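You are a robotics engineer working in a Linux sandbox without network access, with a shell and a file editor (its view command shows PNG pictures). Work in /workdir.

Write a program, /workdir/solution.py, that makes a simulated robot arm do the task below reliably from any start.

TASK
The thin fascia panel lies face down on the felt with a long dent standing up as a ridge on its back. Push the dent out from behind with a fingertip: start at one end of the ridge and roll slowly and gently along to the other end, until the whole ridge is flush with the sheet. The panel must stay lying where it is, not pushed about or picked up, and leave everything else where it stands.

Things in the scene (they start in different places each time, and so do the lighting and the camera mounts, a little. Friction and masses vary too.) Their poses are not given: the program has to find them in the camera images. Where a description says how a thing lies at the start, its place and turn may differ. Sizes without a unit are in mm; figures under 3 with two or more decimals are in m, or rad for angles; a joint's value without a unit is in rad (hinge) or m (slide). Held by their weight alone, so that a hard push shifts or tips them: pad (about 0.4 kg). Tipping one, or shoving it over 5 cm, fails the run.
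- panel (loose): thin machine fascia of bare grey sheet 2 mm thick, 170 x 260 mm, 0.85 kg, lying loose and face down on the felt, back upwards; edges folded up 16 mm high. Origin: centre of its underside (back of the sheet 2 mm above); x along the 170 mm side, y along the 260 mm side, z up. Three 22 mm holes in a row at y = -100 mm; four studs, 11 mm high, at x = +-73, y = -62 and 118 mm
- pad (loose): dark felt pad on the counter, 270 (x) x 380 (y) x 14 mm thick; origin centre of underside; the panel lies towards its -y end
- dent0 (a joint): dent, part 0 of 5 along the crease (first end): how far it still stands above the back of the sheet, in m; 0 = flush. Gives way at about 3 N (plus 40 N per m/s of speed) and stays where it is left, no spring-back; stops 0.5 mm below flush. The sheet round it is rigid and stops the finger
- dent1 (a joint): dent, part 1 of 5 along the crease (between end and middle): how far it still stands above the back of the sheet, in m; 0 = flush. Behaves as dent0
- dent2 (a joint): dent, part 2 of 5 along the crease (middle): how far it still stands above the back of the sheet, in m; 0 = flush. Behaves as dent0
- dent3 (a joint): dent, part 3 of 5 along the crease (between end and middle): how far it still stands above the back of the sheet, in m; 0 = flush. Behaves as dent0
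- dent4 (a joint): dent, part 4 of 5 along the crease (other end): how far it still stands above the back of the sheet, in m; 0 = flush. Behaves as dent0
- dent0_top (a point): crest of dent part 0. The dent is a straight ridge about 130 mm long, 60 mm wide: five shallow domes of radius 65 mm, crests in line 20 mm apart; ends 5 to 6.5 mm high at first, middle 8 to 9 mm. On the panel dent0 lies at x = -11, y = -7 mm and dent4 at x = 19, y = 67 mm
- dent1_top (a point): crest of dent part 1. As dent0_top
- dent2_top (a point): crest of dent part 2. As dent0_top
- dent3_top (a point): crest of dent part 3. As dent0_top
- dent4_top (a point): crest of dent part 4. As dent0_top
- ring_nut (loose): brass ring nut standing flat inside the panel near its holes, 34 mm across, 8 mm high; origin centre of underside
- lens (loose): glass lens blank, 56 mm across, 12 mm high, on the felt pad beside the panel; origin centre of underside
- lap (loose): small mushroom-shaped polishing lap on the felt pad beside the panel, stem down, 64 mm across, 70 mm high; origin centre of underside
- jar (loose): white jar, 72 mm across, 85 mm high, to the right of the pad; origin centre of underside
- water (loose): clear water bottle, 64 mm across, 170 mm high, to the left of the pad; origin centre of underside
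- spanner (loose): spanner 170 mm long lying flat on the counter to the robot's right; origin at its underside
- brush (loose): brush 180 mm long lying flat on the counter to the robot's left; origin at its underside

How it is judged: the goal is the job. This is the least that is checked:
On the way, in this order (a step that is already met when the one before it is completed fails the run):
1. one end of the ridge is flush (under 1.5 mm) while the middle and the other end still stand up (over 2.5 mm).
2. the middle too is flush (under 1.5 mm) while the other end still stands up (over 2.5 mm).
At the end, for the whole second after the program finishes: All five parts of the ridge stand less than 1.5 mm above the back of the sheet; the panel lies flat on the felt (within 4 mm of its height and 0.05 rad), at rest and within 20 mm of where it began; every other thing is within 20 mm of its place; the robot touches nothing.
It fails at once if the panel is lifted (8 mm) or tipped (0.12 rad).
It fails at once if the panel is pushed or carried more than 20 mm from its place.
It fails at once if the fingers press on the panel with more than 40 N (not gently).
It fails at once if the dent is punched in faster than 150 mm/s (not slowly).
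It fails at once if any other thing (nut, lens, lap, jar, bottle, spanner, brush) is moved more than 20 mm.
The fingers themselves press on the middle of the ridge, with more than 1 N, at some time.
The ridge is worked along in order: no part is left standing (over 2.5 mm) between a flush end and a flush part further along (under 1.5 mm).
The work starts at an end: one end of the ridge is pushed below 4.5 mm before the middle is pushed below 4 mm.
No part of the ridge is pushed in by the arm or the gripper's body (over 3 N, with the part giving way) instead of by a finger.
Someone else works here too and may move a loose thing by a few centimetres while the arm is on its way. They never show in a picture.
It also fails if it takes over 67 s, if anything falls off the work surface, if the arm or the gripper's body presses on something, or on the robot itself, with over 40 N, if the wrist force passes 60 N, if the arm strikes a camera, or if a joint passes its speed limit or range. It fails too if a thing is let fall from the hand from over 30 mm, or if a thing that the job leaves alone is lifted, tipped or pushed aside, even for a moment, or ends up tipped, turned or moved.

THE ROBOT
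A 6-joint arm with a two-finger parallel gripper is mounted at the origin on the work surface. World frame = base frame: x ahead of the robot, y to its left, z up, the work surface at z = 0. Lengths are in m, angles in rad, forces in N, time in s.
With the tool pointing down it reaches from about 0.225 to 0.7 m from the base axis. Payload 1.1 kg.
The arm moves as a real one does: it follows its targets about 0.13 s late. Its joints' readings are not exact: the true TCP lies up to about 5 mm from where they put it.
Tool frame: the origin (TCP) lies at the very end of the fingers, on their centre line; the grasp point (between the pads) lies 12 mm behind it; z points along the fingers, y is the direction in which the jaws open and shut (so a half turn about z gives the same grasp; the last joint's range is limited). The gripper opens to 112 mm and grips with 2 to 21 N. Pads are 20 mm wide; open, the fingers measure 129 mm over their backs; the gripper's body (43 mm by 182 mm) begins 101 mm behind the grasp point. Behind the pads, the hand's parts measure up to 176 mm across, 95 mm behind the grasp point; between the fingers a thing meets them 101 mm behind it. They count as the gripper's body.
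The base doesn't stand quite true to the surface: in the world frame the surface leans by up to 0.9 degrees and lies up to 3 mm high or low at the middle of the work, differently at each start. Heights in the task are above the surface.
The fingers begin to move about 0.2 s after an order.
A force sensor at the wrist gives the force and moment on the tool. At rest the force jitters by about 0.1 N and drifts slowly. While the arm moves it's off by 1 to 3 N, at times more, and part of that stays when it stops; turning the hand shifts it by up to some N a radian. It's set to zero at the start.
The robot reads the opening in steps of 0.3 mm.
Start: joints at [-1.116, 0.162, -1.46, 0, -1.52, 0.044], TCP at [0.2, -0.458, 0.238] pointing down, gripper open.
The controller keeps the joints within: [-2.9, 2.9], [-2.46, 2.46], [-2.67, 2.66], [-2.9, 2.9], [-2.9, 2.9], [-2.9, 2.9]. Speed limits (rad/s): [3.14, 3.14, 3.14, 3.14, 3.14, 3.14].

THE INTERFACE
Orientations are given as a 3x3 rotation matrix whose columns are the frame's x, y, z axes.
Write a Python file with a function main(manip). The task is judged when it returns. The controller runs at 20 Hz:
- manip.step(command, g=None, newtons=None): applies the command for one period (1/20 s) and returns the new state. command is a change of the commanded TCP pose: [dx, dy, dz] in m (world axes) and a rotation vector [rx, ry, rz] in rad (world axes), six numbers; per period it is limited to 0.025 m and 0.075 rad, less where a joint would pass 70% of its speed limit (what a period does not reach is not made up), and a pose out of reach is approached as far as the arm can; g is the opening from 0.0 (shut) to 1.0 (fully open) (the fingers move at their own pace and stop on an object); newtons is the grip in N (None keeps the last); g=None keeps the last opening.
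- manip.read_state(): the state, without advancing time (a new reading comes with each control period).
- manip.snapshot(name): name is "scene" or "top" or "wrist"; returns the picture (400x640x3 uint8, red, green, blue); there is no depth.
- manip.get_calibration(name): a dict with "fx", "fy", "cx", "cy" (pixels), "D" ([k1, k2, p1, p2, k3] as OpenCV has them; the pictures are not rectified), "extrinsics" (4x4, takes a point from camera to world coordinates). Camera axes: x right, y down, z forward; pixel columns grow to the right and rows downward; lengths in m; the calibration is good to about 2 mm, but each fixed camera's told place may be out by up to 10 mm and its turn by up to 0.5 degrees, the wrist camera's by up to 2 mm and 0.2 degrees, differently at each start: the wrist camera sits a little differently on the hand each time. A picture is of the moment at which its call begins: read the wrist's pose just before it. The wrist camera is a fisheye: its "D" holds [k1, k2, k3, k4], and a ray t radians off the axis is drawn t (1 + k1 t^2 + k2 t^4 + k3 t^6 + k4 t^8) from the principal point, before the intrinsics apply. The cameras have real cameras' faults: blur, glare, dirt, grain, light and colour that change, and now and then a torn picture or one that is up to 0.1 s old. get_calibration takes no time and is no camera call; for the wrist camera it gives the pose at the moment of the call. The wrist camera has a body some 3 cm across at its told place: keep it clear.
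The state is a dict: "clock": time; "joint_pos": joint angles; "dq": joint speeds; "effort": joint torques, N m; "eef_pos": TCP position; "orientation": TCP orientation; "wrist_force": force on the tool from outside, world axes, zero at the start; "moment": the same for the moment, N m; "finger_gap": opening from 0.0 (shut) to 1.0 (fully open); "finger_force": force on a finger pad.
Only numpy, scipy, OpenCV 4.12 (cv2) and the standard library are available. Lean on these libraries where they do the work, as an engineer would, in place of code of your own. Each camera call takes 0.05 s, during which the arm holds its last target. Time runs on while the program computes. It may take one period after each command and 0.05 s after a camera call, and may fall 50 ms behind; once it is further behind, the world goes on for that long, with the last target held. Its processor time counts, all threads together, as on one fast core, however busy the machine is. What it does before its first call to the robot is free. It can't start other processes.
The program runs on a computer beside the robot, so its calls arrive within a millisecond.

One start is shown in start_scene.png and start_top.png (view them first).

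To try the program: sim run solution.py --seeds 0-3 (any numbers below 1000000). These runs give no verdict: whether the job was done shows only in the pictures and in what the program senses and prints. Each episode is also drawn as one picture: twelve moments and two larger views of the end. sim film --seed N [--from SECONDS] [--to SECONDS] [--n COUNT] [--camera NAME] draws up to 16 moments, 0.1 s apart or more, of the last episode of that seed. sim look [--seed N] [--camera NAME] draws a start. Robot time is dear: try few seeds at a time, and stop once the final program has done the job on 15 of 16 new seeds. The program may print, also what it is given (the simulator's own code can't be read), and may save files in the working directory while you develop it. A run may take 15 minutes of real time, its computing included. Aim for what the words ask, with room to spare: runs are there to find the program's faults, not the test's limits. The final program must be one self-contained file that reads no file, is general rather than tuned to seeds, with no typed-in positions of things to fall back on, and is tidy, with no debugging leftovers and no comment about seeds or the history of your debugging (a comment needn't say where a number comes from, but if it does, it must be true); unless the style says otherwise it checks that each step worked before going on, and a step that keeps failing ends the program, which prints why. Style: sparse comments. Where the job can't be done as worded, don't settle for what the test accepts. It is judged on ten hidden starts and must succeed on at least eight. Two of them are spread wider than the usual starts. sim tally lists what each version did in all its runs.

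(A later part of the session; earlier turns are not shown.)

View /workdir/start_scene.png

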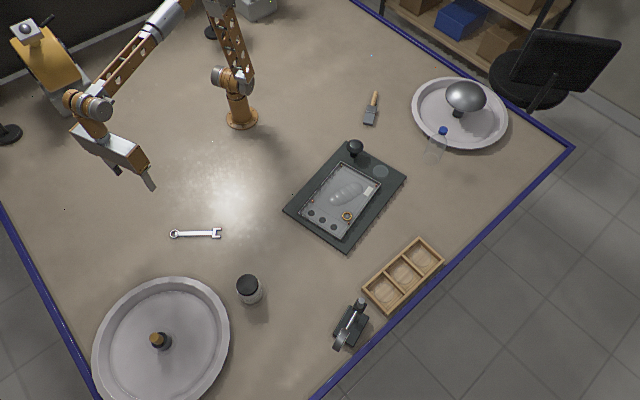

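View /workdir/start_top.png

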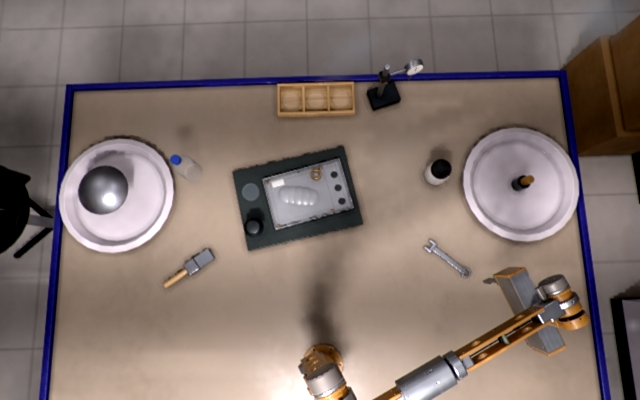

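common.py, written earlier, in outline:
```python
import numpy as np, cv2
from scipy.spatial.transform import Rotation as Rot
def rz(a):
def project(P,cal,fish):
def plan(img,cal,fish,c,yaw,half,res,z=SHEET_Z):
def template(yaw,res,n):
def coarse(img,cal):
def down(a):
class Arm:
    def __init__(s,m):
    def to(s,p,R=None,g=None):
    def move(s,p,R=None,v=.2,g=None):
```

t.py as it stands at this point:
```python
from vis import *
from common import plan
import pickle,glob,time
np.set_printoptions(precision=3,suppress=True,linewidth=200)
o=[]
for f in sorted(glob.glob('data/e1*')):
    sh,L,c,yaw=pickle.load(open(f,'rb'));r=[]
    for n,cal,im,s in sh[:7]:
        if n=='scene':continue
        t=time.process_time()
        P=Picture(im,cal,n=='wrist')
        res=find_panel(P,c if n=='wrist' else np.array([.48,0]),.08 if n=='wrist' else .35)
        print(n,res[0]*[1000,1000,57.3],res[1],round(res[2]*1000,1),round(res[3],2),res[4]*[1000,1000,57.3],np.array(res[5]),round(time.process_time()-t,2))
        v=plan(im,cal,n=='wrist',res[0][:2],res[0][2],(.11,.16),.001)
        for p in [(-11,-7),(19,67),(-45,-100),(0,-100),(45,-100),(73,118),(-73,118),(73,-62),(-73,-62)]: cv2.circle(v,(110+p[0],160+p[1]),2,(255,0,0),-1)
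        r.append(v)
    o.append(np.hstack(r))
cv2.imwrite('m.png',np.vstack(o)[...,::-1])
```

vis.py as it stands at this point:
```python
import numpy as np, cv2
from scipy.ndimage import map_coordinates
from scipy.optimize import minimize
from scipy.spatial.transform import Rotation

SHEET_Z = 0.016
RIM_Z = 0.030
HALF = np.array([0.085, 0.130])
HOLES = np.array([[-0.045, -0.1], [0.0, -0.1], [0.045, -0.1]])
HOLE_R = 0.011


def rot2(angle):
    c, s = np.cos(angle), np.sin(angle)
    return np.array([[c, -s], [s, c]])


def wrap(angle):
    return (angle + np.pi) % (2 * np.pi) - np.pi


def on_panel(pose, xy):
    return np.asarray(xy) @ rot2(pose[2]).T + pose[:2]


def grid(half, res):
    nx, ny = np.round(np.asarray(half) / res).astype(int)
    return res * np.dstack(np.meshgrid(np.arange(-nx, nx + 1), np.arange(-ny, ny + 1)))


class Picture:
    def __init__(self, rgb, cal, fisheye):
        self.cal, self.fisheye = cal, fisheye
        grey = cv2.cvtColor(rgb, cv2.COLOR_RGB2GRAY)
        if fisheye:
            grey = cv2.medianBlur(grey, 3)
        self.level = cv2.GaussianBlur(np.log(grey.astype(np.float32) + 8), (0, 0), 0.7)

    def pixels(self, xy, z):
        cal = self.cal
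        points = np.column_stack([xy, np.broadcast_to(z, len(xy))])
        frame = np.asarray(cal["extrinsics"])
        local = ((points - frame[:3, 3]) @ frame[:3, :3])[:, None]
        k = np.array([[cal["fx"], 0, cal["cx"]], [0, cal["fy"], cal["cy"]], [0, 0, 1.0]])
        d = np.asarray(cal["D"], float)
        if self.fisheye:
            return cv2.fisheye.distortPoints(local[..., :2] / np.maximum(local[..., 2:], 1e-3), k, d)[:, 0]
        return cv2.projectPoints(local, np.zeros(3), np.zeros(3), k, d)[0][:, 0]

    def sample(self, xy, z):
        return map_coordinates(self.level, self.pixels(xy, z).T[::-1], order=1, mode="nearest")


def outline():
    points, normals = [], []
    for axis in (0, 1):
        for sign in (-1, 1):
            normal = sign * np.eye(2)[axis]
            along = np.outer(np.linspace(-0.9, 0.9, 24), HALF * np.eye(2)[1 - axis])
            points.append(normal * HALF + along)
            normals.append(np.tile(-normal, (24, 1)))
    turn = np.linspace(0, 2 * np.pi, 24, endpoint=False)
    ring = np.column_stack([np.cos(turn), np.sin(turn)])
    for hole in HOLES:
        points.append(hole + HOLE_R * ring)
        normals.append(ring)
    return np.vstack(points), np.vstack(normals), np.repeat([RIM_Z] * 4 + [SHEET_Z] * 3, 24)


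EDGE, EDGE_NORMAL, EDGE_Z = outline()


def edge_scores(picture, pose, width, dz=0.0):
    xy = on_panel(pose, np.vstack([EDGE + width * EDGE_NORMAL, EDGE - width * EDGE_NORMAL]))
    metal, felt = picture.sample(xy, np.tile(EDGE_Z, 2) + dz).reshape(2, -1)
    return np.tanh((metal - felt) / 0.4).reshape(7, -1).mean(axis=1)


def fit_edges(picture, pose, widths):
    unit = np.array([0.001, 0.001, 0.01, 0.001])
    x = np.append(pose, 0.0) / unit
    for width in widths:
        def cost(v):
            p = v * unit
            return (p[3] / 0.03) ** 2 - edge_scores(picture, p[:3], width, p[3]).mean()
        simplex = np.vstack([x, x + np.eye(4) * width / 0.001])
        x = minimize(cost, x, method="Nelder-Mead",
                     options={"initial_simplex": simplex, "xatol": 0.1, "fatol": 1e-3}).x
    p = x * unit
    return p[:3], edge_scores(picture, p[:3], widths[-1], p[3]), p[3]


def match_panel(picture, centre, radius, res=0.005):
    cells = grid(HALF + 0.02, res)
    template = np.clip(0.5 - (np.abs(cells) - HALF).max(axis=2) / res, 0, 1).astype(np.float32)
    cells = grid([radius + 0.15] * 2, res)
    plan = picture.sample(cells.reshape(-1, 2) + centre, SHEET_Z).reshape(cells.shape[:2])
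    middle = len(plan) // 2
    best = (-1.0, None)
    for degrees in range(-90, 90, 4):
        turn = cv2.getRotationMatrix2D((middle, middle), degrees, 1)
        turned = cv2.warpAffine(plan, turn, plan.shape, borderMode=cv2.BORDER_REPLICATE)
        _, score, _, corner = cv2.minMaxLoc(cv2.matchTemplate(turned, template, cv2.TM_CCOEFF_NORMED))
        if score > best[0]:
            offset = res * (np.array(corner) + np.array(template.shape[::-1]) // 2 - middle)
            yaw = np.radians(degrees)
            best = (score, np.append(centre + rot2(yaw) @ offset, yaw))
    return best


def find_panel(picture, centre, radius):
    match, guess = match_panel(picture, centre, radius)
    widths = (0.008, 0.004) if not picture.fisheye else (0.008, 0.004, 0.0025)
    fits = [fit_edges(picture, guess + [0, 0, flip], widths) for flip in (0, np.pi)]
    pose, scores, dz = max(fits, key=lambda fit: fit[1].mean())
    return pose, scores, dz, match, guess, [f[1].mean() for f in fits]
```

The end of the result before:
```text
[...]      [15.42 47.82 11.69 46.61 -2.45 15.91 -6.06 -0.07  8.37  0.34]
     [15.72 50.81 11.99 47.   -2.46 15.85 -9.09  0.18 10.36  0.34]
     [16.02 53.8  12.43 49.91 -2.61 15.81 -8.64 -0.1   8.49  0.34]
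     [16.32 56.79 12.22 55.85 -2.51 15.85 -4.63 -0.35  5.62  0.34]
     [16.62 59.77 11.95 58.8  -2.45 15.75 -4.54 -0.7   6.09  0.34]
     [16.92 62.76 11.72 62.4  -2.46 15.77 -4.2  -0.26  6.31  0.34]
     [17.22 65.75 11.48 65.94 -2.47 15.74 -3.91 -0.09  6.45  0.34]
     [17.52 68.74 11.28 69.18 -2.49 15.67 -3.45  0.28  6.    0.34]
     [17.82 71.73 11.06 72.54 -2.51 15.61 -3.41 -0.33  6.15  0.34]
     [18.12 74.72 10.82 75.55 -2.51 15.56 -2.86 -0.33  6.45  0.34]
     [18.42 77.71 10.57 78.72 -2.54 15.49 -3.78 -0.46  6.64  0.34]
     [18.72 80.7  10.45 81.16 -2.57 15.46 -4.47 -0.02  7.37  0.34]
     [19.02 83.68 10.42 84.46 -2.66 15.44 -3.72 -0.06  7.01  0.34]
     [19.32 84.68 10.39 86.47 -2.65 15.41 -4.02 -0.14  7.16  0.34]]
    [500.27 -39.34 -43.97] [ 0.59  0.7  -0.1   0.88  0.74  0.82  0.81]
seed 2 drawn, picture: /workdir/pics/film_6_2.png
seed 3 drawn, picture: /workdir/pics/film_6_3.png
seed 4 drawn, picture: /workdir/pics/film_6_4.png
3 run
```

```bash
cd /workdir; cat > t.py <<'E'
from common import *
import pickle,glob
o=[]
for f in sorted(glob.glob('data/e2*')):
    sh,L,P=pickle.load(open(f,'rb'))
    o.append(np.vstack([plan(s[2],s[1],True,P[:2],P[2],(.11,.15),.0007) for s in sh[1:]]))
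cv2.imwrite('m.png',np.hstack(o)[...,::-1])
E
python3 t.py
```

View /workdir/m.png

View /workdir/pics/film_6_3.png

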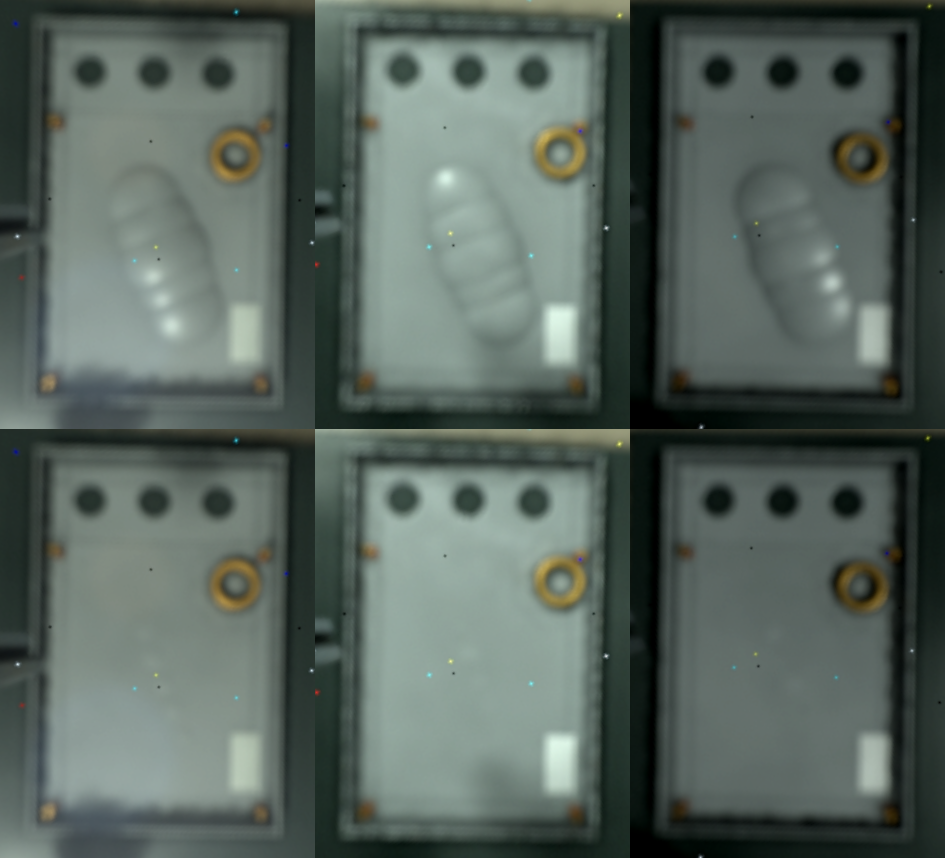

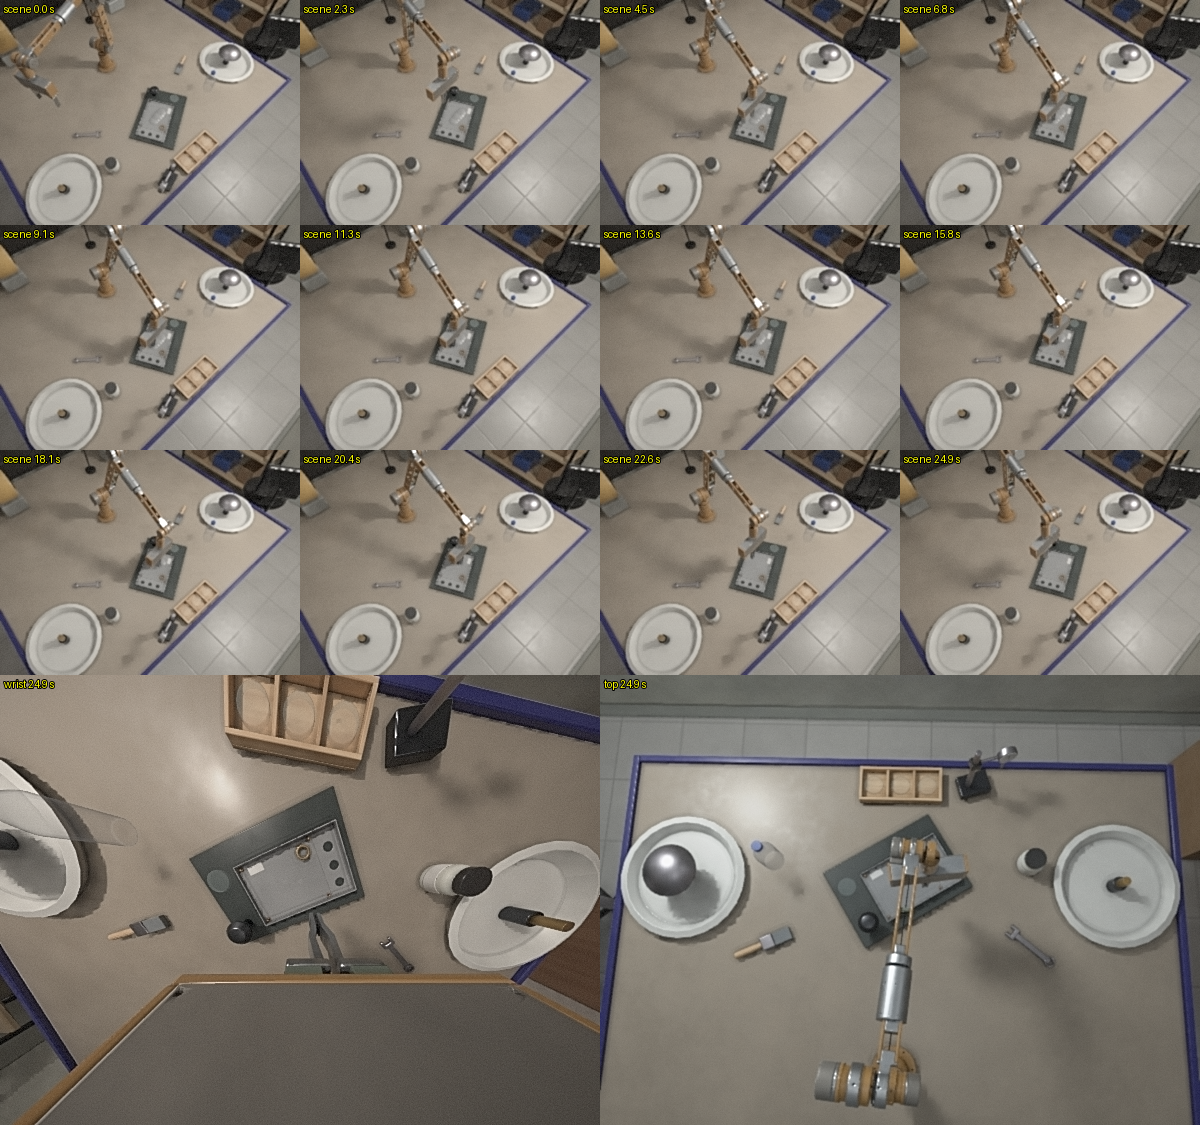

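```bash
cd /workdir; cat vis.py > p3.py; sed -n '/^def down/,$p' common.py >> p3.py; cat >> p3.py <<'E'
Rot=Rotation
def main(m):
    np.set_printoptions(precision=1,suppress=True,linewidth=200)
    a=Arm(m)
    def shot(n):
        cal=m.get_calibration(n); return Picture(m.snapshot(n),cal,n=="wrist")
    P=find_panel(shot("top"),np.array([.48,0]),.35)[0]
    W=lambda x,y,z: np.r_[on_panel(P,[x,y]),z]
    a.move(W(-.05,0,.2),down(P[2]),v=.4,g=0); a.wait(.4)
    P=find_panel(shot("wrist"),P[:2],.08)[0]
    a.move(W(0,.112,.05)); a.move(W(0,.112,.021),v=.08); a.wait(.3)
    d=W(0,1,0)-W(0,0,0); o=W(0,0,0); n0=len(a.log)
    while (a.s["eef_pos"]-o)@d<.134 and len(a.log)-n0<90: a.to(a.p+d*.0006)
    L=np.array(a.log[n0:]); f0=L[8:14,7:10].mean(0)
    print(np.c_[(L[:,4:7]-o)@d*1000,L[:,6]*1000,(L[:,7:10]-f0)@d,L[:,9]-f0[2]][::4].T)
    a.move(a.p-d*.02); a.move(a.p+[0,0,.06])
E
sim run p3.py --seeds 5-7
```

```bash
cd /workdir; mkdir -p looks; for s in $(seq 100 123); do f=$(sim look --seed $s --camera top | awk '{print $2}'); mv $f looks/$s.png; done
cat > t.py <<'E'
from vis import *
from common import plan
import glob
np.set_printoptions(precision=2,suppress=True,linewidth=200)
cal={'fx': 391.97, 'fy': 391.51, 'cx': 324.31, 'cy': 203.04, 'D': np.array([-0.0529,  0.0582,  0.0001,  0.0002, -0.0191]), 'extrinsics': np.array([[-0.0101, -0.9839,  0.1784,  0.2889],[-0.9999,  0.0113,  0.0052, -0.0428],[-0.0072, -0.1783, -0.9839,  1.2673],[0,0,0,1]])}
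o=[]
for f in sorted(glob.glob('looks/*')):
    im=cv2.imread(f);r=find_panel(Picture(im[...,::-1].copy(),cal,False),np.array([.48,0]),.35)
    print(f,r[0]*[1000,1000,57.3],r[1],round(r[3],2),np.array(r[5]))
    o.append(plan(im,cal,False,r[0][:2],r[0][2],(.15,.22),.0018))
cv2.imwrite('m.png',np.vstack([np.hstack(o[i:i+8]) for i in (0,8,16)]))
E
python3 t.py
```

View /workdir/m.png

```text
seed 5: ran (9.45 s, 0.1 s of it while the program computed)
  peaks (forces smoothed over 0.04 s; joint_speed as a share of its limit): {'wrist_N': 5.79, 'joint_speed': 0.33}
  printed:
    [[108.4 109.  111.5 114.5 116.9 116.9 117.  119.6 122.3 125.4 129.9 133.5]
     [ 24.3  22.8  22.9  23.7  23.9  23.4  23.4  23.4  23.4  23.5  23.5  23.6]
     [  0.3   0.6   0.1   0.4  -0.9  -1.   -5.2  -5.3  -5.6  -4.6  -4.6  -4.3]
     [  0.3  -0.3  -0.4   0.2   0.3   0.1   1.5   0.7   0.8  -0.2  -0.1  -0.3]]
seed 6: ran (9.47 s, 0.12 s of it while the program computed)
  peaks (forces smoothed over 0.04 s; joint_speed as a share of its limit): {'wrist_N': 7.55, 'joint_speed': 0.31}
  printed:
    [[110.7 110.6 112.7 116.  118.5 118.5 118.6 119.8 122.1 124.5 126.9 129.3 131.7 134.1]
     [ 24.3  23.2  22.7  23.6  23.8  23.7  23.8  23.7  23.7  23.7  23.7  23.7  23.7  23.7]
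     [  0.1   0.3  -0.4  -0.1  -0.8  -1.6  -5.8  -6.6  -6.   -7.   -6.4  -6.5  -6.5  -6.1]
     [  0.2   0.5  -0.1   0.2   0.8   0.2   1.9   2.8   2.2   1.7   2.4   2.1   1.8   2.3]]
seed 7: ran (10.32 s, 0.22 s of it while the program computed)
  peaks (forces smoothed over 0.04 s; joint_speed as a share of its limit): {'wrist_N': 6.17, 'joint_speed': 0.33}
  printed:
    [[108.5 108.7 111.6 114.6 116.4 116.4 116.7 118.8 121.  123.3 125.6 127.9 130.3 132.7]
     [ 25.9  24.1  24.6  25.3  25.5  24.8  24.9  24.9  24.9  24.9  25.   25.   25.   25. ]
     [  0.3  -0.1  -0.   -0.2  -0.9  -1.8  -6.1  -5.9  -5.9  -5.5  -5.8  -5.6  -5.7  -5.7]
     [  0.2  -0.4  -0.2  -0.1   0.7   0.3   1.9   1.6   1.6   1.8   1.6   1.2   1.6   1.3]]
seed 5 drawn, picture: /workdir/pics/film_9_5.png
seed 6 drawn, picture: /workdir/pics/film_9_6.png
seed 7 drawn, picture: /workdir/pics/film_9_7.png
3 run
```

```text
looks/100.png [509.79 -84.58   6.11] [0.9  0.94 0.99 0.94 0.95 0.96 0.97] 0.88 [0.95 0.56]
looks/101.png [ 470.77 -208.11  -15.72] [0.93 0.76 0.65 0.95 0.89 0.93 0.95] 0.85 [0.86 0.47]
looks/102.png [458.62 -60.12   2.88] [0.73 0.67 0.18 0.89 0.83 0.8  0.81] 0.78 [0.7  0.36]
looks/103.png [ 548.31 -204.11  -10.36] [0.91 0.75 0.89 0.92 0.86 0.93 0.94] 0.86 [0.89 0.5 ]
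looks/104.png [547.02 -14.06 -21.72] [0.96 0.84 0.91 0.98 0.93 0.96 0.96] 0.93 [0.94 0.52]
looks/105.png [483.21 -89.77  17.28] [0.86 0.05 0.87 0.79 0.92 0.93 0.93] 0.85 [0.77 0.36]
looks/106.png [ 597.54 -183.46    1.99] [0.95 0.87 0.99 0.89 0.96 0.96 0.96] 0.83 [0.94 0.53]
looks/107.png [548.16  -6.86  20.05] [0.85 0.94 0.82 0.77 0.91 0.92 0.89] 0.82 [0.87 0.49]
looks/108.png [444.36 -51.12 -29.26] [0.9  0.22 0.98 0.41 0.91 0.93 0.92] 0.81 [0.75 0.38]
looks/109.png [480.1   88.47   7.83] [0.9  0.87 0.92 0.96 0.91 0.92 0.93] 0.89 [0.92 0.53]
looks/110.png [546.18  -4.91 -10.62] [0.93 0.63 0.75 0.96 0.89 0.91 0.92] 0.9 [0.86 0.47]
looks/111.png [ 552.19 -198.08   -7.4 ] [ 0.95  0.91 -0.1   0.95  0.94  0.95  0.94] 0.75 [0.79 0.39]
looks/112.png [584.26  55.27 -22.12] [0.96 0.15 0.98 0.48 0.85 0.9  0.91] 0.84 [0.75 0.38]
looks/113.png [ 542.62 -130.81   -8.48] [0.79 0.85 0.84 0.91 0.89 0.89 0.89] 0.87 [0.87 0.49]
looks/114.png [567.82 -77.1   -8.42] [0.98 0.76 0.97 0.78 0.98 0.98 0.98] 0.86 [0.92 0.5 ]
looks/115.png [560.69  -3.74  36.98] [0.84 0.24 0.58 0.8  0.91 0.87 0.79] 0.79 [0.72 0.35]
looks/116.png [523.63 118.09  37.53] [0.65 0.52 0.9  0.24 0.8  0.86 0.86] 0.82 [0.69 0.34]
looks/117.png [ 531.97 -113.32  -18.13] [1.   0.06 0.9  0.95 0.93 0.94 0.92] 0.78 [0.81 0.45]
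looks/118.png [487.91 -19.96 -11.82] [0.73 0.84 0.97 0.63 0.87 0.9  0.91] 0.89 [0.84 0.44]
looks/119.png [497.51 -12.7  -40.38] [0.9  0.82 0.82 0.91 0.85 0.92 0.94] 0.87 [0.88 0.5 ]
looks/120.png [ 599.39 -203.51   24.  ] [0.89 0.81 0.64 0.84 0.93 0.89 0.86] 0.81 [0.84 0.46]
looks/121.png [477.68 -30.39 -10.22] [1.   0.36 0.99 0.73 0.94 0.95 0.95] 0.83 [0.85 0.46]
looks/122.png [610.84 -88.95 -17.17] [0.96 0.46 1.   0.14 0.95 0.95 0.94] 0.77 [0.77 0.37]
looks/123.png [ 471.34 -226.91  -48.12] [0.48 0.34 0.94 0.35 0.94 0.89 0.73] 0.75 [0.67 0.32]
```

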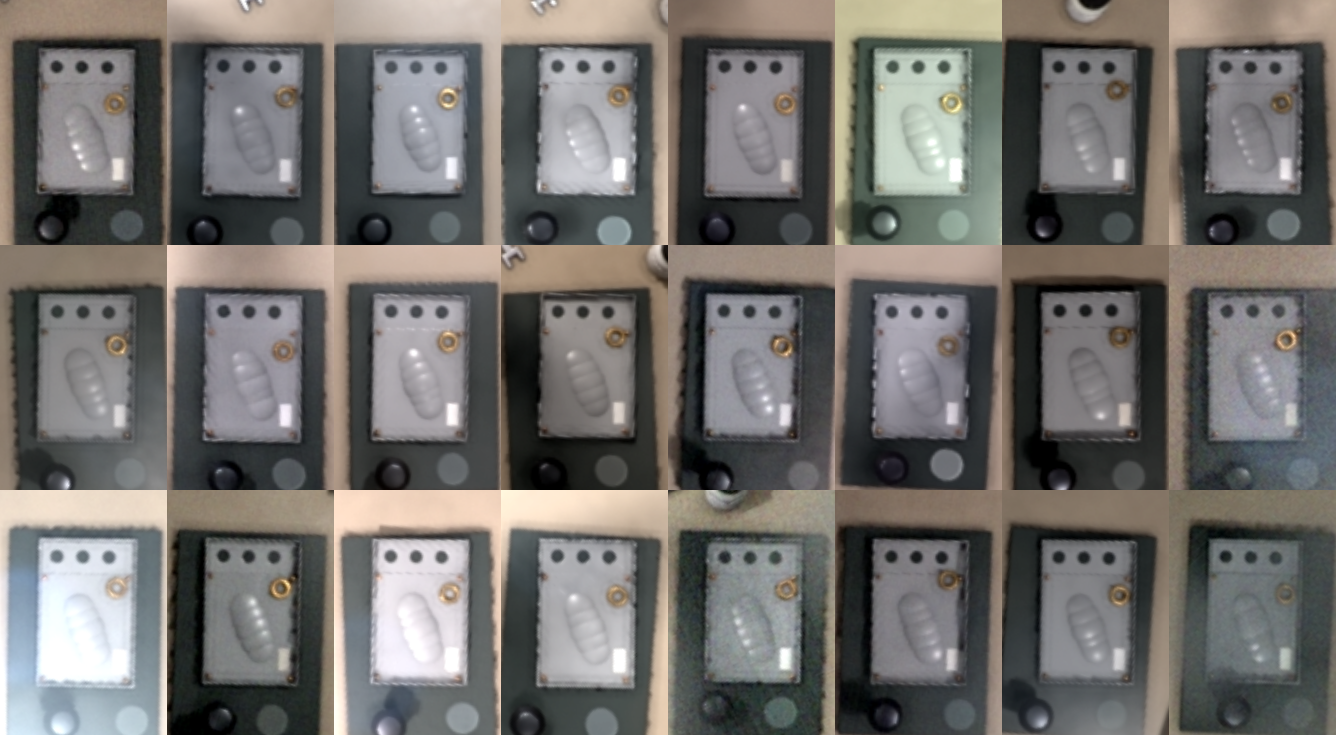

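```bash
cd /workdir; cat > t.py <<'E'
import numpy as np,pickle,glob
np.set_printoptions(precision=4,suppress=True,linewidth=200)
S=[s[3] for f in glob.glob('data/e*') for s in pickle.load(open(f,'rb'))[0]]
A=[];b=[]
for s in S:
    q=s['joint_pos'];p=s['eef_pos'];z=s['orientation'][:,2];u=np.array([np.cos(q[0]),np.sin(q[0])])
    a,c=q[1],q[1]-q[2]
    A+=[[np.sin(a),np.cos(a),np.sin(c),np.cos(c),z[:2]@u,1,0],[np.cos(a),-np.sin(a),np.cos(c),-np.sin(c),z[2],0,1]];b+=[p[:2]@u,p[2]]
x,res,*_=np.linalg.lstsq(np.array(A),np.array(b),rcond=None);print(x,res)
L=np.hypot(*x[:2])+np.hypot(*x[2:4])
for z in(.01,.14,.22):print(z,x[5]+np.sqrt(L**2-(z+x[4]-x[6])**2))
E
python3 t.py
```

```text
[ 0.3835 -0.0001  0.438  -0.0002  0.3152  0.0005  0.1972] [0.]
0.01 0.8119714607024351
0.14 0.7804387765775526
0.22 0.7492475792756496
```

```bash
cd /workdir; cat > solution.py <<'E'
"""Push the ridge out of the fascia panel with one slow stroke of the closed fingertips."""
import cv2
import numpy as np
from scipy.ndimage import map_coordinates
from scipy.optimize import minimize
from scipy.spatial.transform import Rotation

# Panel geometry in its own frame, heights above the counter. A pose is (x, y, yaw).
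SHEET_Z = 0.016
RIM_Z = 0.030
HALF = np.array([0.085, 0.130])
HOLES = np.array([[-0.045, -0.1], [0.0, -0.1], [0.045, -0.1]])
HOLE_R = 0.011
RIDGE_ENDS = np.array([[-0.011, -0.007], [0.019, 0.067]])
RIDGE_LENGTH = np.linalg.norm(RIDGE_ENDS[1] - RIDGE_ENDS[0])
CRESTS = np.linspace(0, RIDGE_LENGTH, 5)
DOME_R = 0.065

WORKSPACE_CENTRE, WORKSPACE_RADIUS = np.array([0.46, 0.0]), 0.38
TRAVEL_Z, VIEW_Z, AIM_Z = 0.22, 0.14, 0.05
PERIOD = 0.05
UP = np.array([0.0, 0.0, 1.0])

PRESS_SPEED = 0.007
PRESS_FORCE = 12.0
STROKE_SPEED = 0.008
STROKE_FORCE = (8.0, 12.0)
FORCE_LIMIT = 26.0
OVERRUN = 0.003
TIP_RADIUS = 0.005
SLIP_LIMIT = 0.003
FLUSH = 0.0008


class Failure(Exception):
    pass


def rot2(angle):
    c, s = np.cos(angle), np.sin(angle)
    return np.array([[c, -s], [s, c]])


def wrap(angle, period=2 * np.pi):
    return (angle + period / 2) % period - period / 2


def on_panel(pose, xy):
    return np.asarray(xy) @ rot2(pose[2]).T + pose[:2]


def ridge_frame(pose):
    """The first crest, and a matrix whose columns point along and across the ridge."""
    first, last = on_panel(pose, RIDGE_ENDS)
    return first, rot2(np.arctan2(*(last - first)[::-1]))


def ridge_point(pose, along, z):
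    first, axes = ridge_frame(pose)
    return np.append(first + along * axes[:, 0], z)


def ridge_shift(pose, other):
    return np.linalg.norm(on_panel(pose, RIDGE_ENDS) - on_panel(other, RIDGE_ENDS), axis=1).max()


class Picture:
    """Log brightness of one camera picture, sampled at world points."""

    def __init__(self, manip, camera):
        self.cal = manip.get_calibration(camera)
        self.fisheye = camera == "wrist"
        grey = cv2.cvtColor(manip.snapshot(camera), cv2.COLOR_RGB2GRAY)
        if self.fisheye:
            grey = cv2.medianBlur(grey, 3)
        self.level = cv2.GaussianBlur(np.log(grey.astype(np.float32) + 8), (0, 0), 0.7)

    def sample(self, xy, z):
        cal = self.cal
        frame = np.asarray(cal["extrinsics"])
        points = np.column_stack([xy, np.broadcast_to(z, len(xy))])
        local = ((points - frame[:3, 3]) @ frame[:3, :3])[:, None]
        k = np.array([[cal["fx"], 0, cal["cx"]], [0, cal["fy"], cal["cy"]], [0, 0, 1.0]])
        d = np.asarray(cal["D"], float)
        if self.fisheye:
            pixels = cv2.fisheye.distortPoints(local[..., :2] / np.maximum(local[..., 2:], 1e-3), k, d)
        else:
            pixels = cv2.projectPoints(local, np.zeros(3), np.zeros(3), k, d)[0]
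        return map_coordinates(self.level, pixels[:, 0].T[::-1], order=1, mode="nearest")


def panel_edges(count=24):
    """Points on the four rims and three holes, normals from felt to metal, and heights."""
    points, normals = [], []
    for out, side in (np.eye(2), -np.eye(2), np.eye(2)[::-1], -np.eye(2)[::-1]):
        points.append(HALF * (out + np.outer(np.linspace(-0.9, 0.9, count), side)))
        normals.append(np.tile(-out, (count, 1)))
    turn = np.linspace(0, 2 * np.pi, count, endpoint=False)
    ring = np.column_stack([np.cos(turn), np.sin(turn)])
    for hole in HOLES:
        points.append(hole + HOLE_R * ring)
        normals.append(ring)
    return np.vstack(points), np.vstack(normals), np.repeat([RIM_Z] * 4 + [SHEET_Z] * 3, count)


EDGE, EDGE_NORMAL, EDGE_Z = panel_edges()


def edge_contrast(picture, pose, dz, width):
    xy = on_panel(pose, np.vstack([EDGE + width * EDGE_NORMAL, EDGE - width * EDGE_NORMAL]))
    metal, felt = picture.sample(xy, np.tile(EDGE_Z, 2) + dz).reshape(2, -1)
    return np.tanh((metal - felt) / 0.4)


def fit_edges(picture, pose, widths):
    """Refine a pose, coarse to fine. Returns it with its score, which is 0 for a poor fit."""
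    unit = np.array([0.001, 0.001, 0.01, 0.001])

    def cost(scaled, width):
        *trial, dz = scaled * unit
        return (dz / 0.03) ** 2 - edge_contrast(picture, np.array(trial), dz, width).mean()

    x = np.append(pose, 0.0) / unit
    for width in widths:
        simplex = np.vstack([x, x + np.eye(4) * width / unit[0]])
        x = minimize(cost, x, args=(width,), method="Nelder-Mead",
                     options={"initial_simplex": simplex, "xatol": 0.1, "fatol": 1e-3}).x
    pose, dz = (x * unit)[:3], x[3] * unit[3]
    contrast = edge_contrast(picture, pose, dz, widths[-1])
    rims, holes = contrast[EDGE_Z == RIM_Z].mean(), contrast[EDGE_Z == SHEET_Z].mean()
    return pose, contrast.mean() if rims > 0.15 and holes > 0.3 else 0.0


def grid(half, res):
    nx, ny = np.round(np.asarray(half) / res).astype(int)
    return res * np.dstack(np.meshgrid(np.arange(-nx, nx + 1), np.arange(-ny, ny + 1)))


def match_rectangle(picture, centre, radius, res=0.005):
    """Best pose, up to a half turn, of a bright panel-sized rectangle on a dark ground."""
    cells = grid(HALF + 0.02, res)
    template = np.clip(0.5 - (np.abs(cells) - HALF).max(axis=2) / res, 0, 1).astype(np.float32)
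    cells = grid([radius + HALF[1] + 0.02] * 2, res)
    plan = picture.sample(cells.reshape(-1, 2) + centre, SHEET_Z).reshape(cells.shape[:2])
    middle = len(plan) // 2
    matches = []
    for degrees in range(-90, 90, 4):
        turn = cv2.getRotationMatrix2D((middle, middle), degrees, 1)
        turned = cv2.warpAffine(plan, turn, plan.shape, borderMode=cv2.BORDER_REFLECT)
        _, score, _, corner = cv2.minMaxLoc(cv2.matchTemplate(turned, template, cv2.TM_CCOEFF_NORMED))
        offset = res * (np.array(corner) + np.array(template.shape[::-1]) // 2 - middle)
        yaw = np.radians(degrees)
        matches.append((score, *(centre + rot2(yaw) @ offset), yaw))
    return np.array(max(matches)[1:])


def locate(manip, camera, centre, radius, expected=None):
    """The panel's pose once two pictures agree on it, or None."""
    widths, tolerance = ((0.008, 0.004, 0.0025), 0.003) if camera == "wrist" else ((0.008, 0.004), 0.008)
    seen = []
    for _ in range(5):
        picture = Picture(manip, camera)
        guess = match_rectangle(picture, centre, radius)
        guesses = [guess, guess + [0, 0, np.pi]] + ([] if expected is None else [expected])
        pose, score = max((fit_edges(picture, g, widths) for g in guesses), key=lambda fit: fit[1])
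        if score > 0:
            if any(ridge_shift(pose, earlier) < tolerance for earlier in seen):
                return pose
            seen.append(pose)
    return None


def locate_from_afar(manip):
    for camera in ("top", "scene"):
        pose = locate(manip, camera, WORKSPACE_CENTRE, WORKSPACE_RADIUS)
        if pose is not None:
            return pose
    raise Failure("neither fixed camera shows the panel")


def relocate(manip, expected):
    pose = locate(manip, "wrist", expected[:2], 0.09, expected)
    if pose is None:
        raise Failure("the wrist camera does not show the panel")
    return pose


class Arm:
    def __init__(self, manip):
        self.manip = manip
        self.state = manip.read_state()
        self.target = self.position.copy()
        self.free_offset = np.zeros(3)  # target minus position when touching nothing
        self.zero = np.zeros(3)

    @property
    def position(self):
        return np.asarray(self.state["eef_pos"])

    @property
    def force(self):
        return self.state["wrist_force"] - self.zero

    def step(self, shift=(0, 0, 0), turn=(0, 0, 0)):
        self.state = self.manip.step(np.concatenate([shift, turn]), g=0.0)
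        self.target = self.target + shift

    def work_step(self, shift):
        self.step(shift)
        if np.linalg.norm(self.force) > FORCE_LIMIT:
            raise Failure("the fingers met too much resistance")

    def glide(self, goal, speed, turn=(0, 0, 0)):
        shift, turn = goal + self.free_offset - self.target, np.asarray(turn)
        duration = max(1.5 * np.linalg.norm(shift) / speed, 1.5 * np.linalg.norm(turn), 0.3)
        u = np.linspace(0, 1, int(duration / PERIOD) + 1)
        for share in np.diff(u * u * (3 - 2 * u)):
            self.step(share * shift, share * turn)

    def turn_to(self, yaw):
        """Rotation vector that points the tool down at this yaw, without passing through a half turn."""
        now = np.asarray(self.state["orientation"])
        heading = np.arctan2(now[1, 0], now[0, 0])
        upright = Rotation.from_euler("xz", [np.pi, heading])
        return (upright * Rotation.from_matrix(now).inv()).as_rotvec() + (yaw - heading) * UP

    def move(self, goal, speed, yaw=None, tolerance=0.003):
        """Go to a point in free air and come to rest there."""
        for _ in range(4):
            self.glide(goal, speed, (0, 0, 0) if yaw is None else self.turn_to(yaw))
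            for _ in range(6):
                self.step()
            self.free_offset = self.target - self.position
            if np.linalg.norm(self.position - goal) < tolerance:
                return
        if np.linalg.norm(self.position - goal) > 2 * tolerance:
            raise Failure(f"the arm does not reach {np.round(goal, 3)}")

    def lift(self, z):
        self.glide(np.append(self.position[:2], max(z, self.position[2])), 0.08)

    def tare(self):
        readings = []
        for _ in range(4):
            self.step()
            readings.append(self.state["wrist_force"])
        self.zero = np.mean(readings, axis=0)

    def press(self):
        """Sink until the rigid sheet stops the fingers. Returns how far things gave way under them."""
        heights, touch = [], None
        while self.target[2] - self.free_offset[2] > SHEET_Z - 0.025:
            self.work_step(-PRESS_SPEED * PERIOD * UP)
            heights.append(self.position[2])
            if touch is None and self.force[2] > 2.5:
                touch = heights[-1]
            stalled = len(heights) > 4 and heights[-5] - heights[-1] < 0.0003
            if stalled and self.force[2] > PRESS_FORCE:
                return touch - heights[-1]
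        raise Failure("the fingers did not find the sheet")

    def ease_off(self):
        for _ in range(40):
            if self.force[2] < STROKE_FORCE[1] - 1:
                return
            self.work_step(0.004 * PERIOD * UP)


class Job:
    def __init__(self, manip):
        self.manip = manip
        self.arm = Arm(manip)
        self.pose = None
        self.track = []  # fingertip (along, across, height) in the ridge's frame
        self.sheet = []  # the same, where the sheet stopped a press

    def note_tip(self):
        first, axes = ridge_frame(self.pose)
        self.track.append(np.append((self.arm.position[:2] - first) @ axes, self.arm.position[2]))
        return self.track[-1]

    def press(self):
        give = self.arm.press()
        self.sheet.append(self.note_tip())
        return give

    def press_at(self, along):
        clear = self.sheet[0][2] + 0.014
        self.arm.lift(clear)
        self.arm.move(ridge_point(self.pose, along, clear), 0.06, tolerance=0.004)
        self.arm.tare()
        self.press()

    def view_point(self, z):
        # The camera sits out along the tool's x axis, so the hand stands back to centre it.
        camera_side = np.array([np.cos(self.yaw), np.sin(self.yaw)])
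        return np.append(self.pose[:2] - 0.05 * camera_side, z)

    def approach(self):
        self.pose = locate_from_afar(self.manip)
        azimuth = np.arctan2(self.pose[1], self.pose[0])
        across = ridge_frame(self.pose)[1][:, 1]
        self.yaw = azimuth + wrap(np.arctan2(across[1], across[0]) - azimuth, np.pi)
        self.arm.glide(self.view_point(TRAVEL_Z), 0.35, self.arm.turn_to(self.yaw))
        self.arm.move(self.view_point(VIEW_Z), 0.2, tolerance=0.012)
        self.pose = relocate(self.manip, self.pose)

    def aim(self):
        """Hover over the first crest until a fresh look finds the panel where it was."""
        for _ in range(4):
            self.arm.move(ridge_point(self.pose, -OVERRUN, AIM_Z), 0.12, self.yaw)
            previous, self.pose = self.pose, relocate(self.manip, self.pose)
            if ridge_shift(previous, self.pose) < 0.004:
                return
            print("the panel has moved: aiming again")
        raise Failure("the panel keeps moving")

    def press_first_end(self):
        give = 0.0
        for _ in range(3):
            self.aim()
            self.arm.tare()
            self.track, self.sheet = [], []
            give = max(give, self.press())
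            self.arm.ease_off()
            previous, self.pose = self.pose, relocate(self.manip, self.pose)
            if give > 0.002 and ridge_shift(previous, self.pose) < 0.007:
                return
            print("the first press missed the end of the ridge: trying again")
            self.arm.lift(AIM_Z)
        raise Failure("the end of the ridge does not give way under the fingers")

    def stroke(self):
        """Slide along the ridge under a light load. Returns False if the panel starts to follow."""
        start, slips = self.pose, 0
        axes = ridge_frame(start)[1]
        latest = start
        for tick in range(int(1.6 * RIDGE_LENGTH / STROKE_SPEED / PERIOD)):
            along, across, _ = self.note_tip()
            if along > RIDGE_LENGTH + OVERRUN:
                return True
            load = self.arm.force[2]
            rise = np.clip(4e-5 * (load - np.clip(load, *STROKE_FORCE)), -2e-4, 2e-4)
            steer = np.clip(-0.015 * across, -1e-4, 1e-4)
            self.arm.work_step(np.append(axes @ [STROKE_SPEED * PERIOD, steer], rise))
            if tick % 5 == 4:
                pose, score = fit_edges(Picture(self.manip, "wrist"), latest, (0.004, 0.0025))
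                if score > 0:
                    latest = pose
                    slips = slips + 1 if (pose[:2] - start[:2]) @ axes[:, 0] > SLIP_LIMIT else 0
                if slips == 2:
                    return False
        return False

    def finish_by_presses(self):
        """Carry on along the ridge with overlapping presses, which put no drag on the panel."""
        self.arm.lift(AIM_Z)
        self.arm.move(np.append(self.arm.position[:2], AIM_Z), 0.08, tolerance=0.008)
        previous, self.pose = self.pose, relocate(self.manip, self.pose)
        slip = (self.pose[:2] - previous[:2]) @ ridge_frame(previous)[1][:, 0]
        reached = np.clip(self.track[-1][0] - max(slip, 0), 0, RIDGE_LENGTH)
        self.track = [tip for tip in self.track if tip[0] <= reached]
        count = int((RIDGE_LENGTH - reached) / 0.013) + 1
        for along in np.linspace(reached, RIDGE_LENGTH, count + 1)[1:]:
            self.press_at(along)

    def heights_left(self):
        """How high each dome can still stand, given where the fingertip has been."""
        along, across, z = np.array(self.track).T
        sheet = np.array(self.sheet)
        above = z - np.polyval(np.polyfit(sheet[:, 0], sheet[:, 2], 1), along)
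        miss = np.maximum(np.hypot(along - CRESTS[:, None], across) - TIP_RADIUS, 0)
        return (above + miss ** 2 / (2 * DOME_R)).min(axis=1)

    def touch_up(self):
        for along, height in zip(CRESTS, self.heights_left()):
            if height > FLUSH:
                print(f"up to {height * 1000:.1f} mm left at {along * 1000:.0f} mm: pressing again")
                self.press_at(along)
        if self.heights_left().max() > FLUSH:
            raise Failure("part of the ridge is still standing")

    def run(self):
        self.approach()
        self.press_first_end()
        self.arm.manip.read_state()
        before = self.pose
        if self.stroke():
            self.press()
        else:
            print("the stroke drags: going on with short presses")
            self.finish_by_presses()
        self.touch_up()
        self.arm.lift(AIM_Z)
        self.arm.move(self.view_point(VIEW_Z), 0.15, tolerance=0.012)
        shift = ridge_shift(before, relocate(self.manip, self.pose))
        if shift > 0.015:
            raise Failure(f"the ridge is flush but the panel has moved {shift * 1000:.0f} mm")
        left = np.round(np.maximum(self.heights_left(), 0) * 1000, 1)
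        print(f"done: heights left by touch {left} mm, panel moved {shift * 1000:.1f} mm")


def main(manip):
    job = Job(manip)
    try:
        job.run()
    except Failure as failure:
        print(f"stopped: {failure}")
        job.arm.lift(VIEW_Z)
E
sed -i '/self.arm.manip.read_state()/d; s/^        self.pose = None$/        self.pose = None\n        self.yaw = None/' solution.py
cat > wrap.txt <<'E'

import pickle
_main=main; _fit=fit_edges; _loc=locate
LOG=[];FITS=[];SHOTS=[];M=[None]
def fit_edges(p,pose,w):
    r=_fit(p,pose,w)
    if w==(0.004,0.0025): FITS.append(np.r_[M[0].read_state()["clock"],r[0],r[1]])
    return r
def locate(m,c,*a):
    t=m.read_state()["clock"];r=_loc(m,c,*a)
    print(c,round(t,1),round(m.read_state()["clock"],1),None if r is None else np.round([r[0]*1000,r[1]*1000,wrap(r[2])*57.3],1))
    SHOTS[-1].append(r);return r
class Px:
    def __init__(s,m): s.m=m
    def __getattr__(s,n): return getattr(s.m,n)
    def step(s,c,**k):
        r=s.m.step(c,**k); LOG.append(np.r_[r["clock"],r["eef_pos"],r["wrist_force"]]); return r
    def snapshot(s,n):
        cal=s.m.get_calibration(n); im=s.m.snapshot(n); SHOTS.append([n,cal,im]); return im
_st=Job.stroke
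def st(self):
    n=len(LOG);p0=self.pose;r=_st(self);L=np.array(LOG[n:]);o,ax=ridge_frame(p0);F=L[:,4:7]-self.arm.zero;d=np.linalg.norm(F[:,:2],axis=1)
    np.set_printoptions(precision=1,suppress=True,linewidth=220)
    print("Fz",F[:,2].min().round(1),F[:,2].max().round(1),"drag",d.max().round(1),"mu need",(d/(8.5+F[:,2])).max().round(2),"mu finger",(d/F[:,2])[-25:].mean().round(2))
    print("z",(L[::12,3]-L[0,3])*1000);print("across",((L[::12,1:3]-o)@ax[:,1])*1000)
    f=np.array(FITS);print("slip",((f[::2,1:3]-p0[:2])@ax[:,0])*1000,"minscore",f[:,4].min().round(2))
    return r
Job.stroke=st
def main(m):
    M[0]=m;_main(Px(m))
    S=[s for s in SHOTS if len(s)>3]
    pickle.dump((S,np.array(LOG)),open(f"data/r_{int(S[0][3][0]*1000)}_{int(S[0][3][1]*1000)}.pkl","wb"))
E
cat solution.py wrap.txt > dev.py; sim run dev.py --seeds 120-123
```

```text
seed 120: ran (32.94 s, 1.44 s of it while the program computed)
  peaks (forces smoothed over 0.04 s; joint_speed as a share of its limit): {'wrist_N': 14.54, 'joint_speed': 0.22}
  printed:
    top 0.0 0.4 [ 594.8 -214.3   23.9]
    wrist 3.1 3.5 [ 591.7 -202.    24.3]
    wrist 5.0 5.4 [ 592.2 -201.8   24.4]
    wrist 13.1 13.5 [ 593.  -200.8   23.8]
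    Fz 6.5 10.7 drag 8.8 mu need 0.55 mu finger 0.62
    z [ 0.   0.   0.1  0.1  0.2  0.1  0.1 -0.   0.   0.  -0.  -0.1 -0.2 -0.1 -0.1 -0.2 -0.3 -0.3 -0.3 -0.4 -0.4]
    across [ 0.6  0.6  0.6  0.2 -0.4 -1.8 -2.6 -2.7 -2.7 -2.4 -2.1 -2.  -1.8 -1.7 -1.3 -1.2 -1.1 -1.  -0.9 -0.9 -0.8]
    slip [-0.2  0.1 -0.3 -0.4 -0.3 -0.2 -2.4 -2.1 -2.1 -1.2 -2.  -2.1 -2.2 -1.9 -2.1 -1.7 -1.5 -1.6 -1.2 -0.9 -1.5 -1.4 -1.5 -1.4 -1.5] minscore 0.0
    wrist 31.3 31.6 [ 591.9 -201.9   24.4]
    done: heights left by touch [0.  0.1 0.1 0.1 0. ] mm, panel moved 2.2 mm
seed 121: ran (31.65 s, 1.55 s of it while the program computed)
  peaks (forces smoothed over 0.04 s; joint_speed as a share of its limit): {'wrist_N': 15.48, 'joint_speed': 0.3}
  printed:
    top 0.0 0.7 [470.5 -36.1  -9.9]
    wrist 3.7 4.0 [483.8 -29.9  -9.5]
    wrist 5.7 6.0 [484.1 -30.3  -9.4]
    wrist 12.8 13.1 [484.4 -29.8  -9.5]
    Fz 6.6 12.4 drag 11.2 mu need 0.58 mu finger 0.62
    z [0.  0.  0.  0.  0.1 0.1 0.1 0.1 0.1 0.1 0.2 0.1 0.1 0.1 0.1 0.2 0.2 0.2 0.2 0.2]
    across [ 0.4  0.5  0.5 -1.3 -1.4 -2.2 -2.2 -2.1 -1.9 -1.9 -1.6 -1.4 -1.1 -1.  -1.1 -0.9 -0.7 -0.6 -0.5 -0.5]
    slip [ 0.   0.1  0.2  0.2  0.4  0.4  0.4  0.6  0.8  1.1  1.   0.9  1.   0.9  0.5  0.1  0.5 -0.1  0.2 -0.1  0.4  0.3  0.7  0.4] minscore 0.46
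    wrist 30.0 30.4 [484.2 -29.9  -9.6]
    done: heights left by touch [0.  0.1 0.1 0.1 0. ] mm, panel moved 0.3 mm
seed 122: ran (31.45 s, 1.2 s of it while the program computed)
  peaks (forces smoothed over 0.04 s; joint_speed as a share of its limit): {'wrist_N': 15.14, 'joint_speed': 0.25}
  printed:
    top 0.0 0.4 [575.6 -77.4 -17.3]
    wrist 3.5 3.6 [578.3 -70.9 -14.9]
    wrist 5.2 5.5 [580.3 -72.7 -15.9]
    wrist 12.7 13.1 [579.9 -71.3 -15.6]
    Fz 6.4 11.2 drag 10.8 mu need 0.57 mu finger 0.55
    z [ 0.   0.   0.   0.   0.   0.  -0.  -0.1 -0.1 -0.1 -0.1 -0.2 -0.2 -0.2 -0.2 -0.3 -0.3 -0.3 -0.4 -0.4]
    across [ 2.2  2.2  1.6 -0.5 -0.7 -1.8 -1.7 -1.6 -1.4 -1.4 -1.6 -1.3 -0.8 -0.8 -1.2 -0.8 -0.4 -0.3 -0.  -0.1]
    slip [-0.2 -0.4 -0.1  0.2 -0.3  0.   0.1  0.2  0.5  0.3  0.4 -0.  -0.2 -0.4 -1.  -0.8 -0.3 -0.7 -0.6 -1.1 -1.2 -1.2 -1. ] minscore 0.43
    wrist 29.7 30.1 [578.  -71.  -14.6]
    done: heights left by touch [0.  0.1 0.1 0.1 0. ] mm, panel moved 3.1 mm
seed 123: ran (30.57 s, 1.12 s of it while the program computed)
  peaks (forces smoothed over 0.04 s; joint_speed as a share of its limit): {'wrist_N': 16.26, 'joint_speed': 0.26}
  printed:
    top 0.0 0.3 [ 467.9 -219.9  -47.1]
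    wrist 2.7 3.1 [ 459.1 -227.7  -46.3]
    wrist 4.7 5.0 [ 458.9 -227.9  -46.1]
    wrist 11.8 12.2 [ 459.4 -227.9  -46.3]
    Fz 6.5 12.7 drag 10.7 mu need 0.52 mu finger 0.53
    z [ 0.  -0.  -0.  -0.1 -0.  -0.1 -0.1 -0.1 -0.2 -0.2 -0.2 -0.2 -0.3 -0.3 -0.3 -0.3 -0.4 -0.4 -0.5 -0.5]
    across [ 0.1  0.1 -0.7 -2.2 -2.8 -3.3 -3.  -2.5 -2.4 -2.4 -1.8 -1.4 -1.1 -1.  -1.1 -0.9 -0.7 -0.6 -0.5 -0.5]
    slip [-0.   0.1  0.1  0.2  0.2  0.4  0.3  0.7  0.5  0.7  1.1  0.7  1.1  0.8  1.1  1.3  0.7  0.9  0.2  0.5  0.5  0.6  0.2  0.2] minscore 0.43
    wrist 29.0 29.3 [ 458.8 -227.4  -46.2]
    done: heights left by touch [0. 0. 0. 0. 0.] mm, panel moved 0.8 mm
seed 120 drawn, picture: /workdir/pics/film_13_120.png
seed 121 drawn, picture: /workdir/pics/film_13_121.png
seed 122 drawn, picture: /workdir/pics/film_13_122.png
seed 123 drawn, picture: /workdir/pics/film_13_123.png
4 run
```

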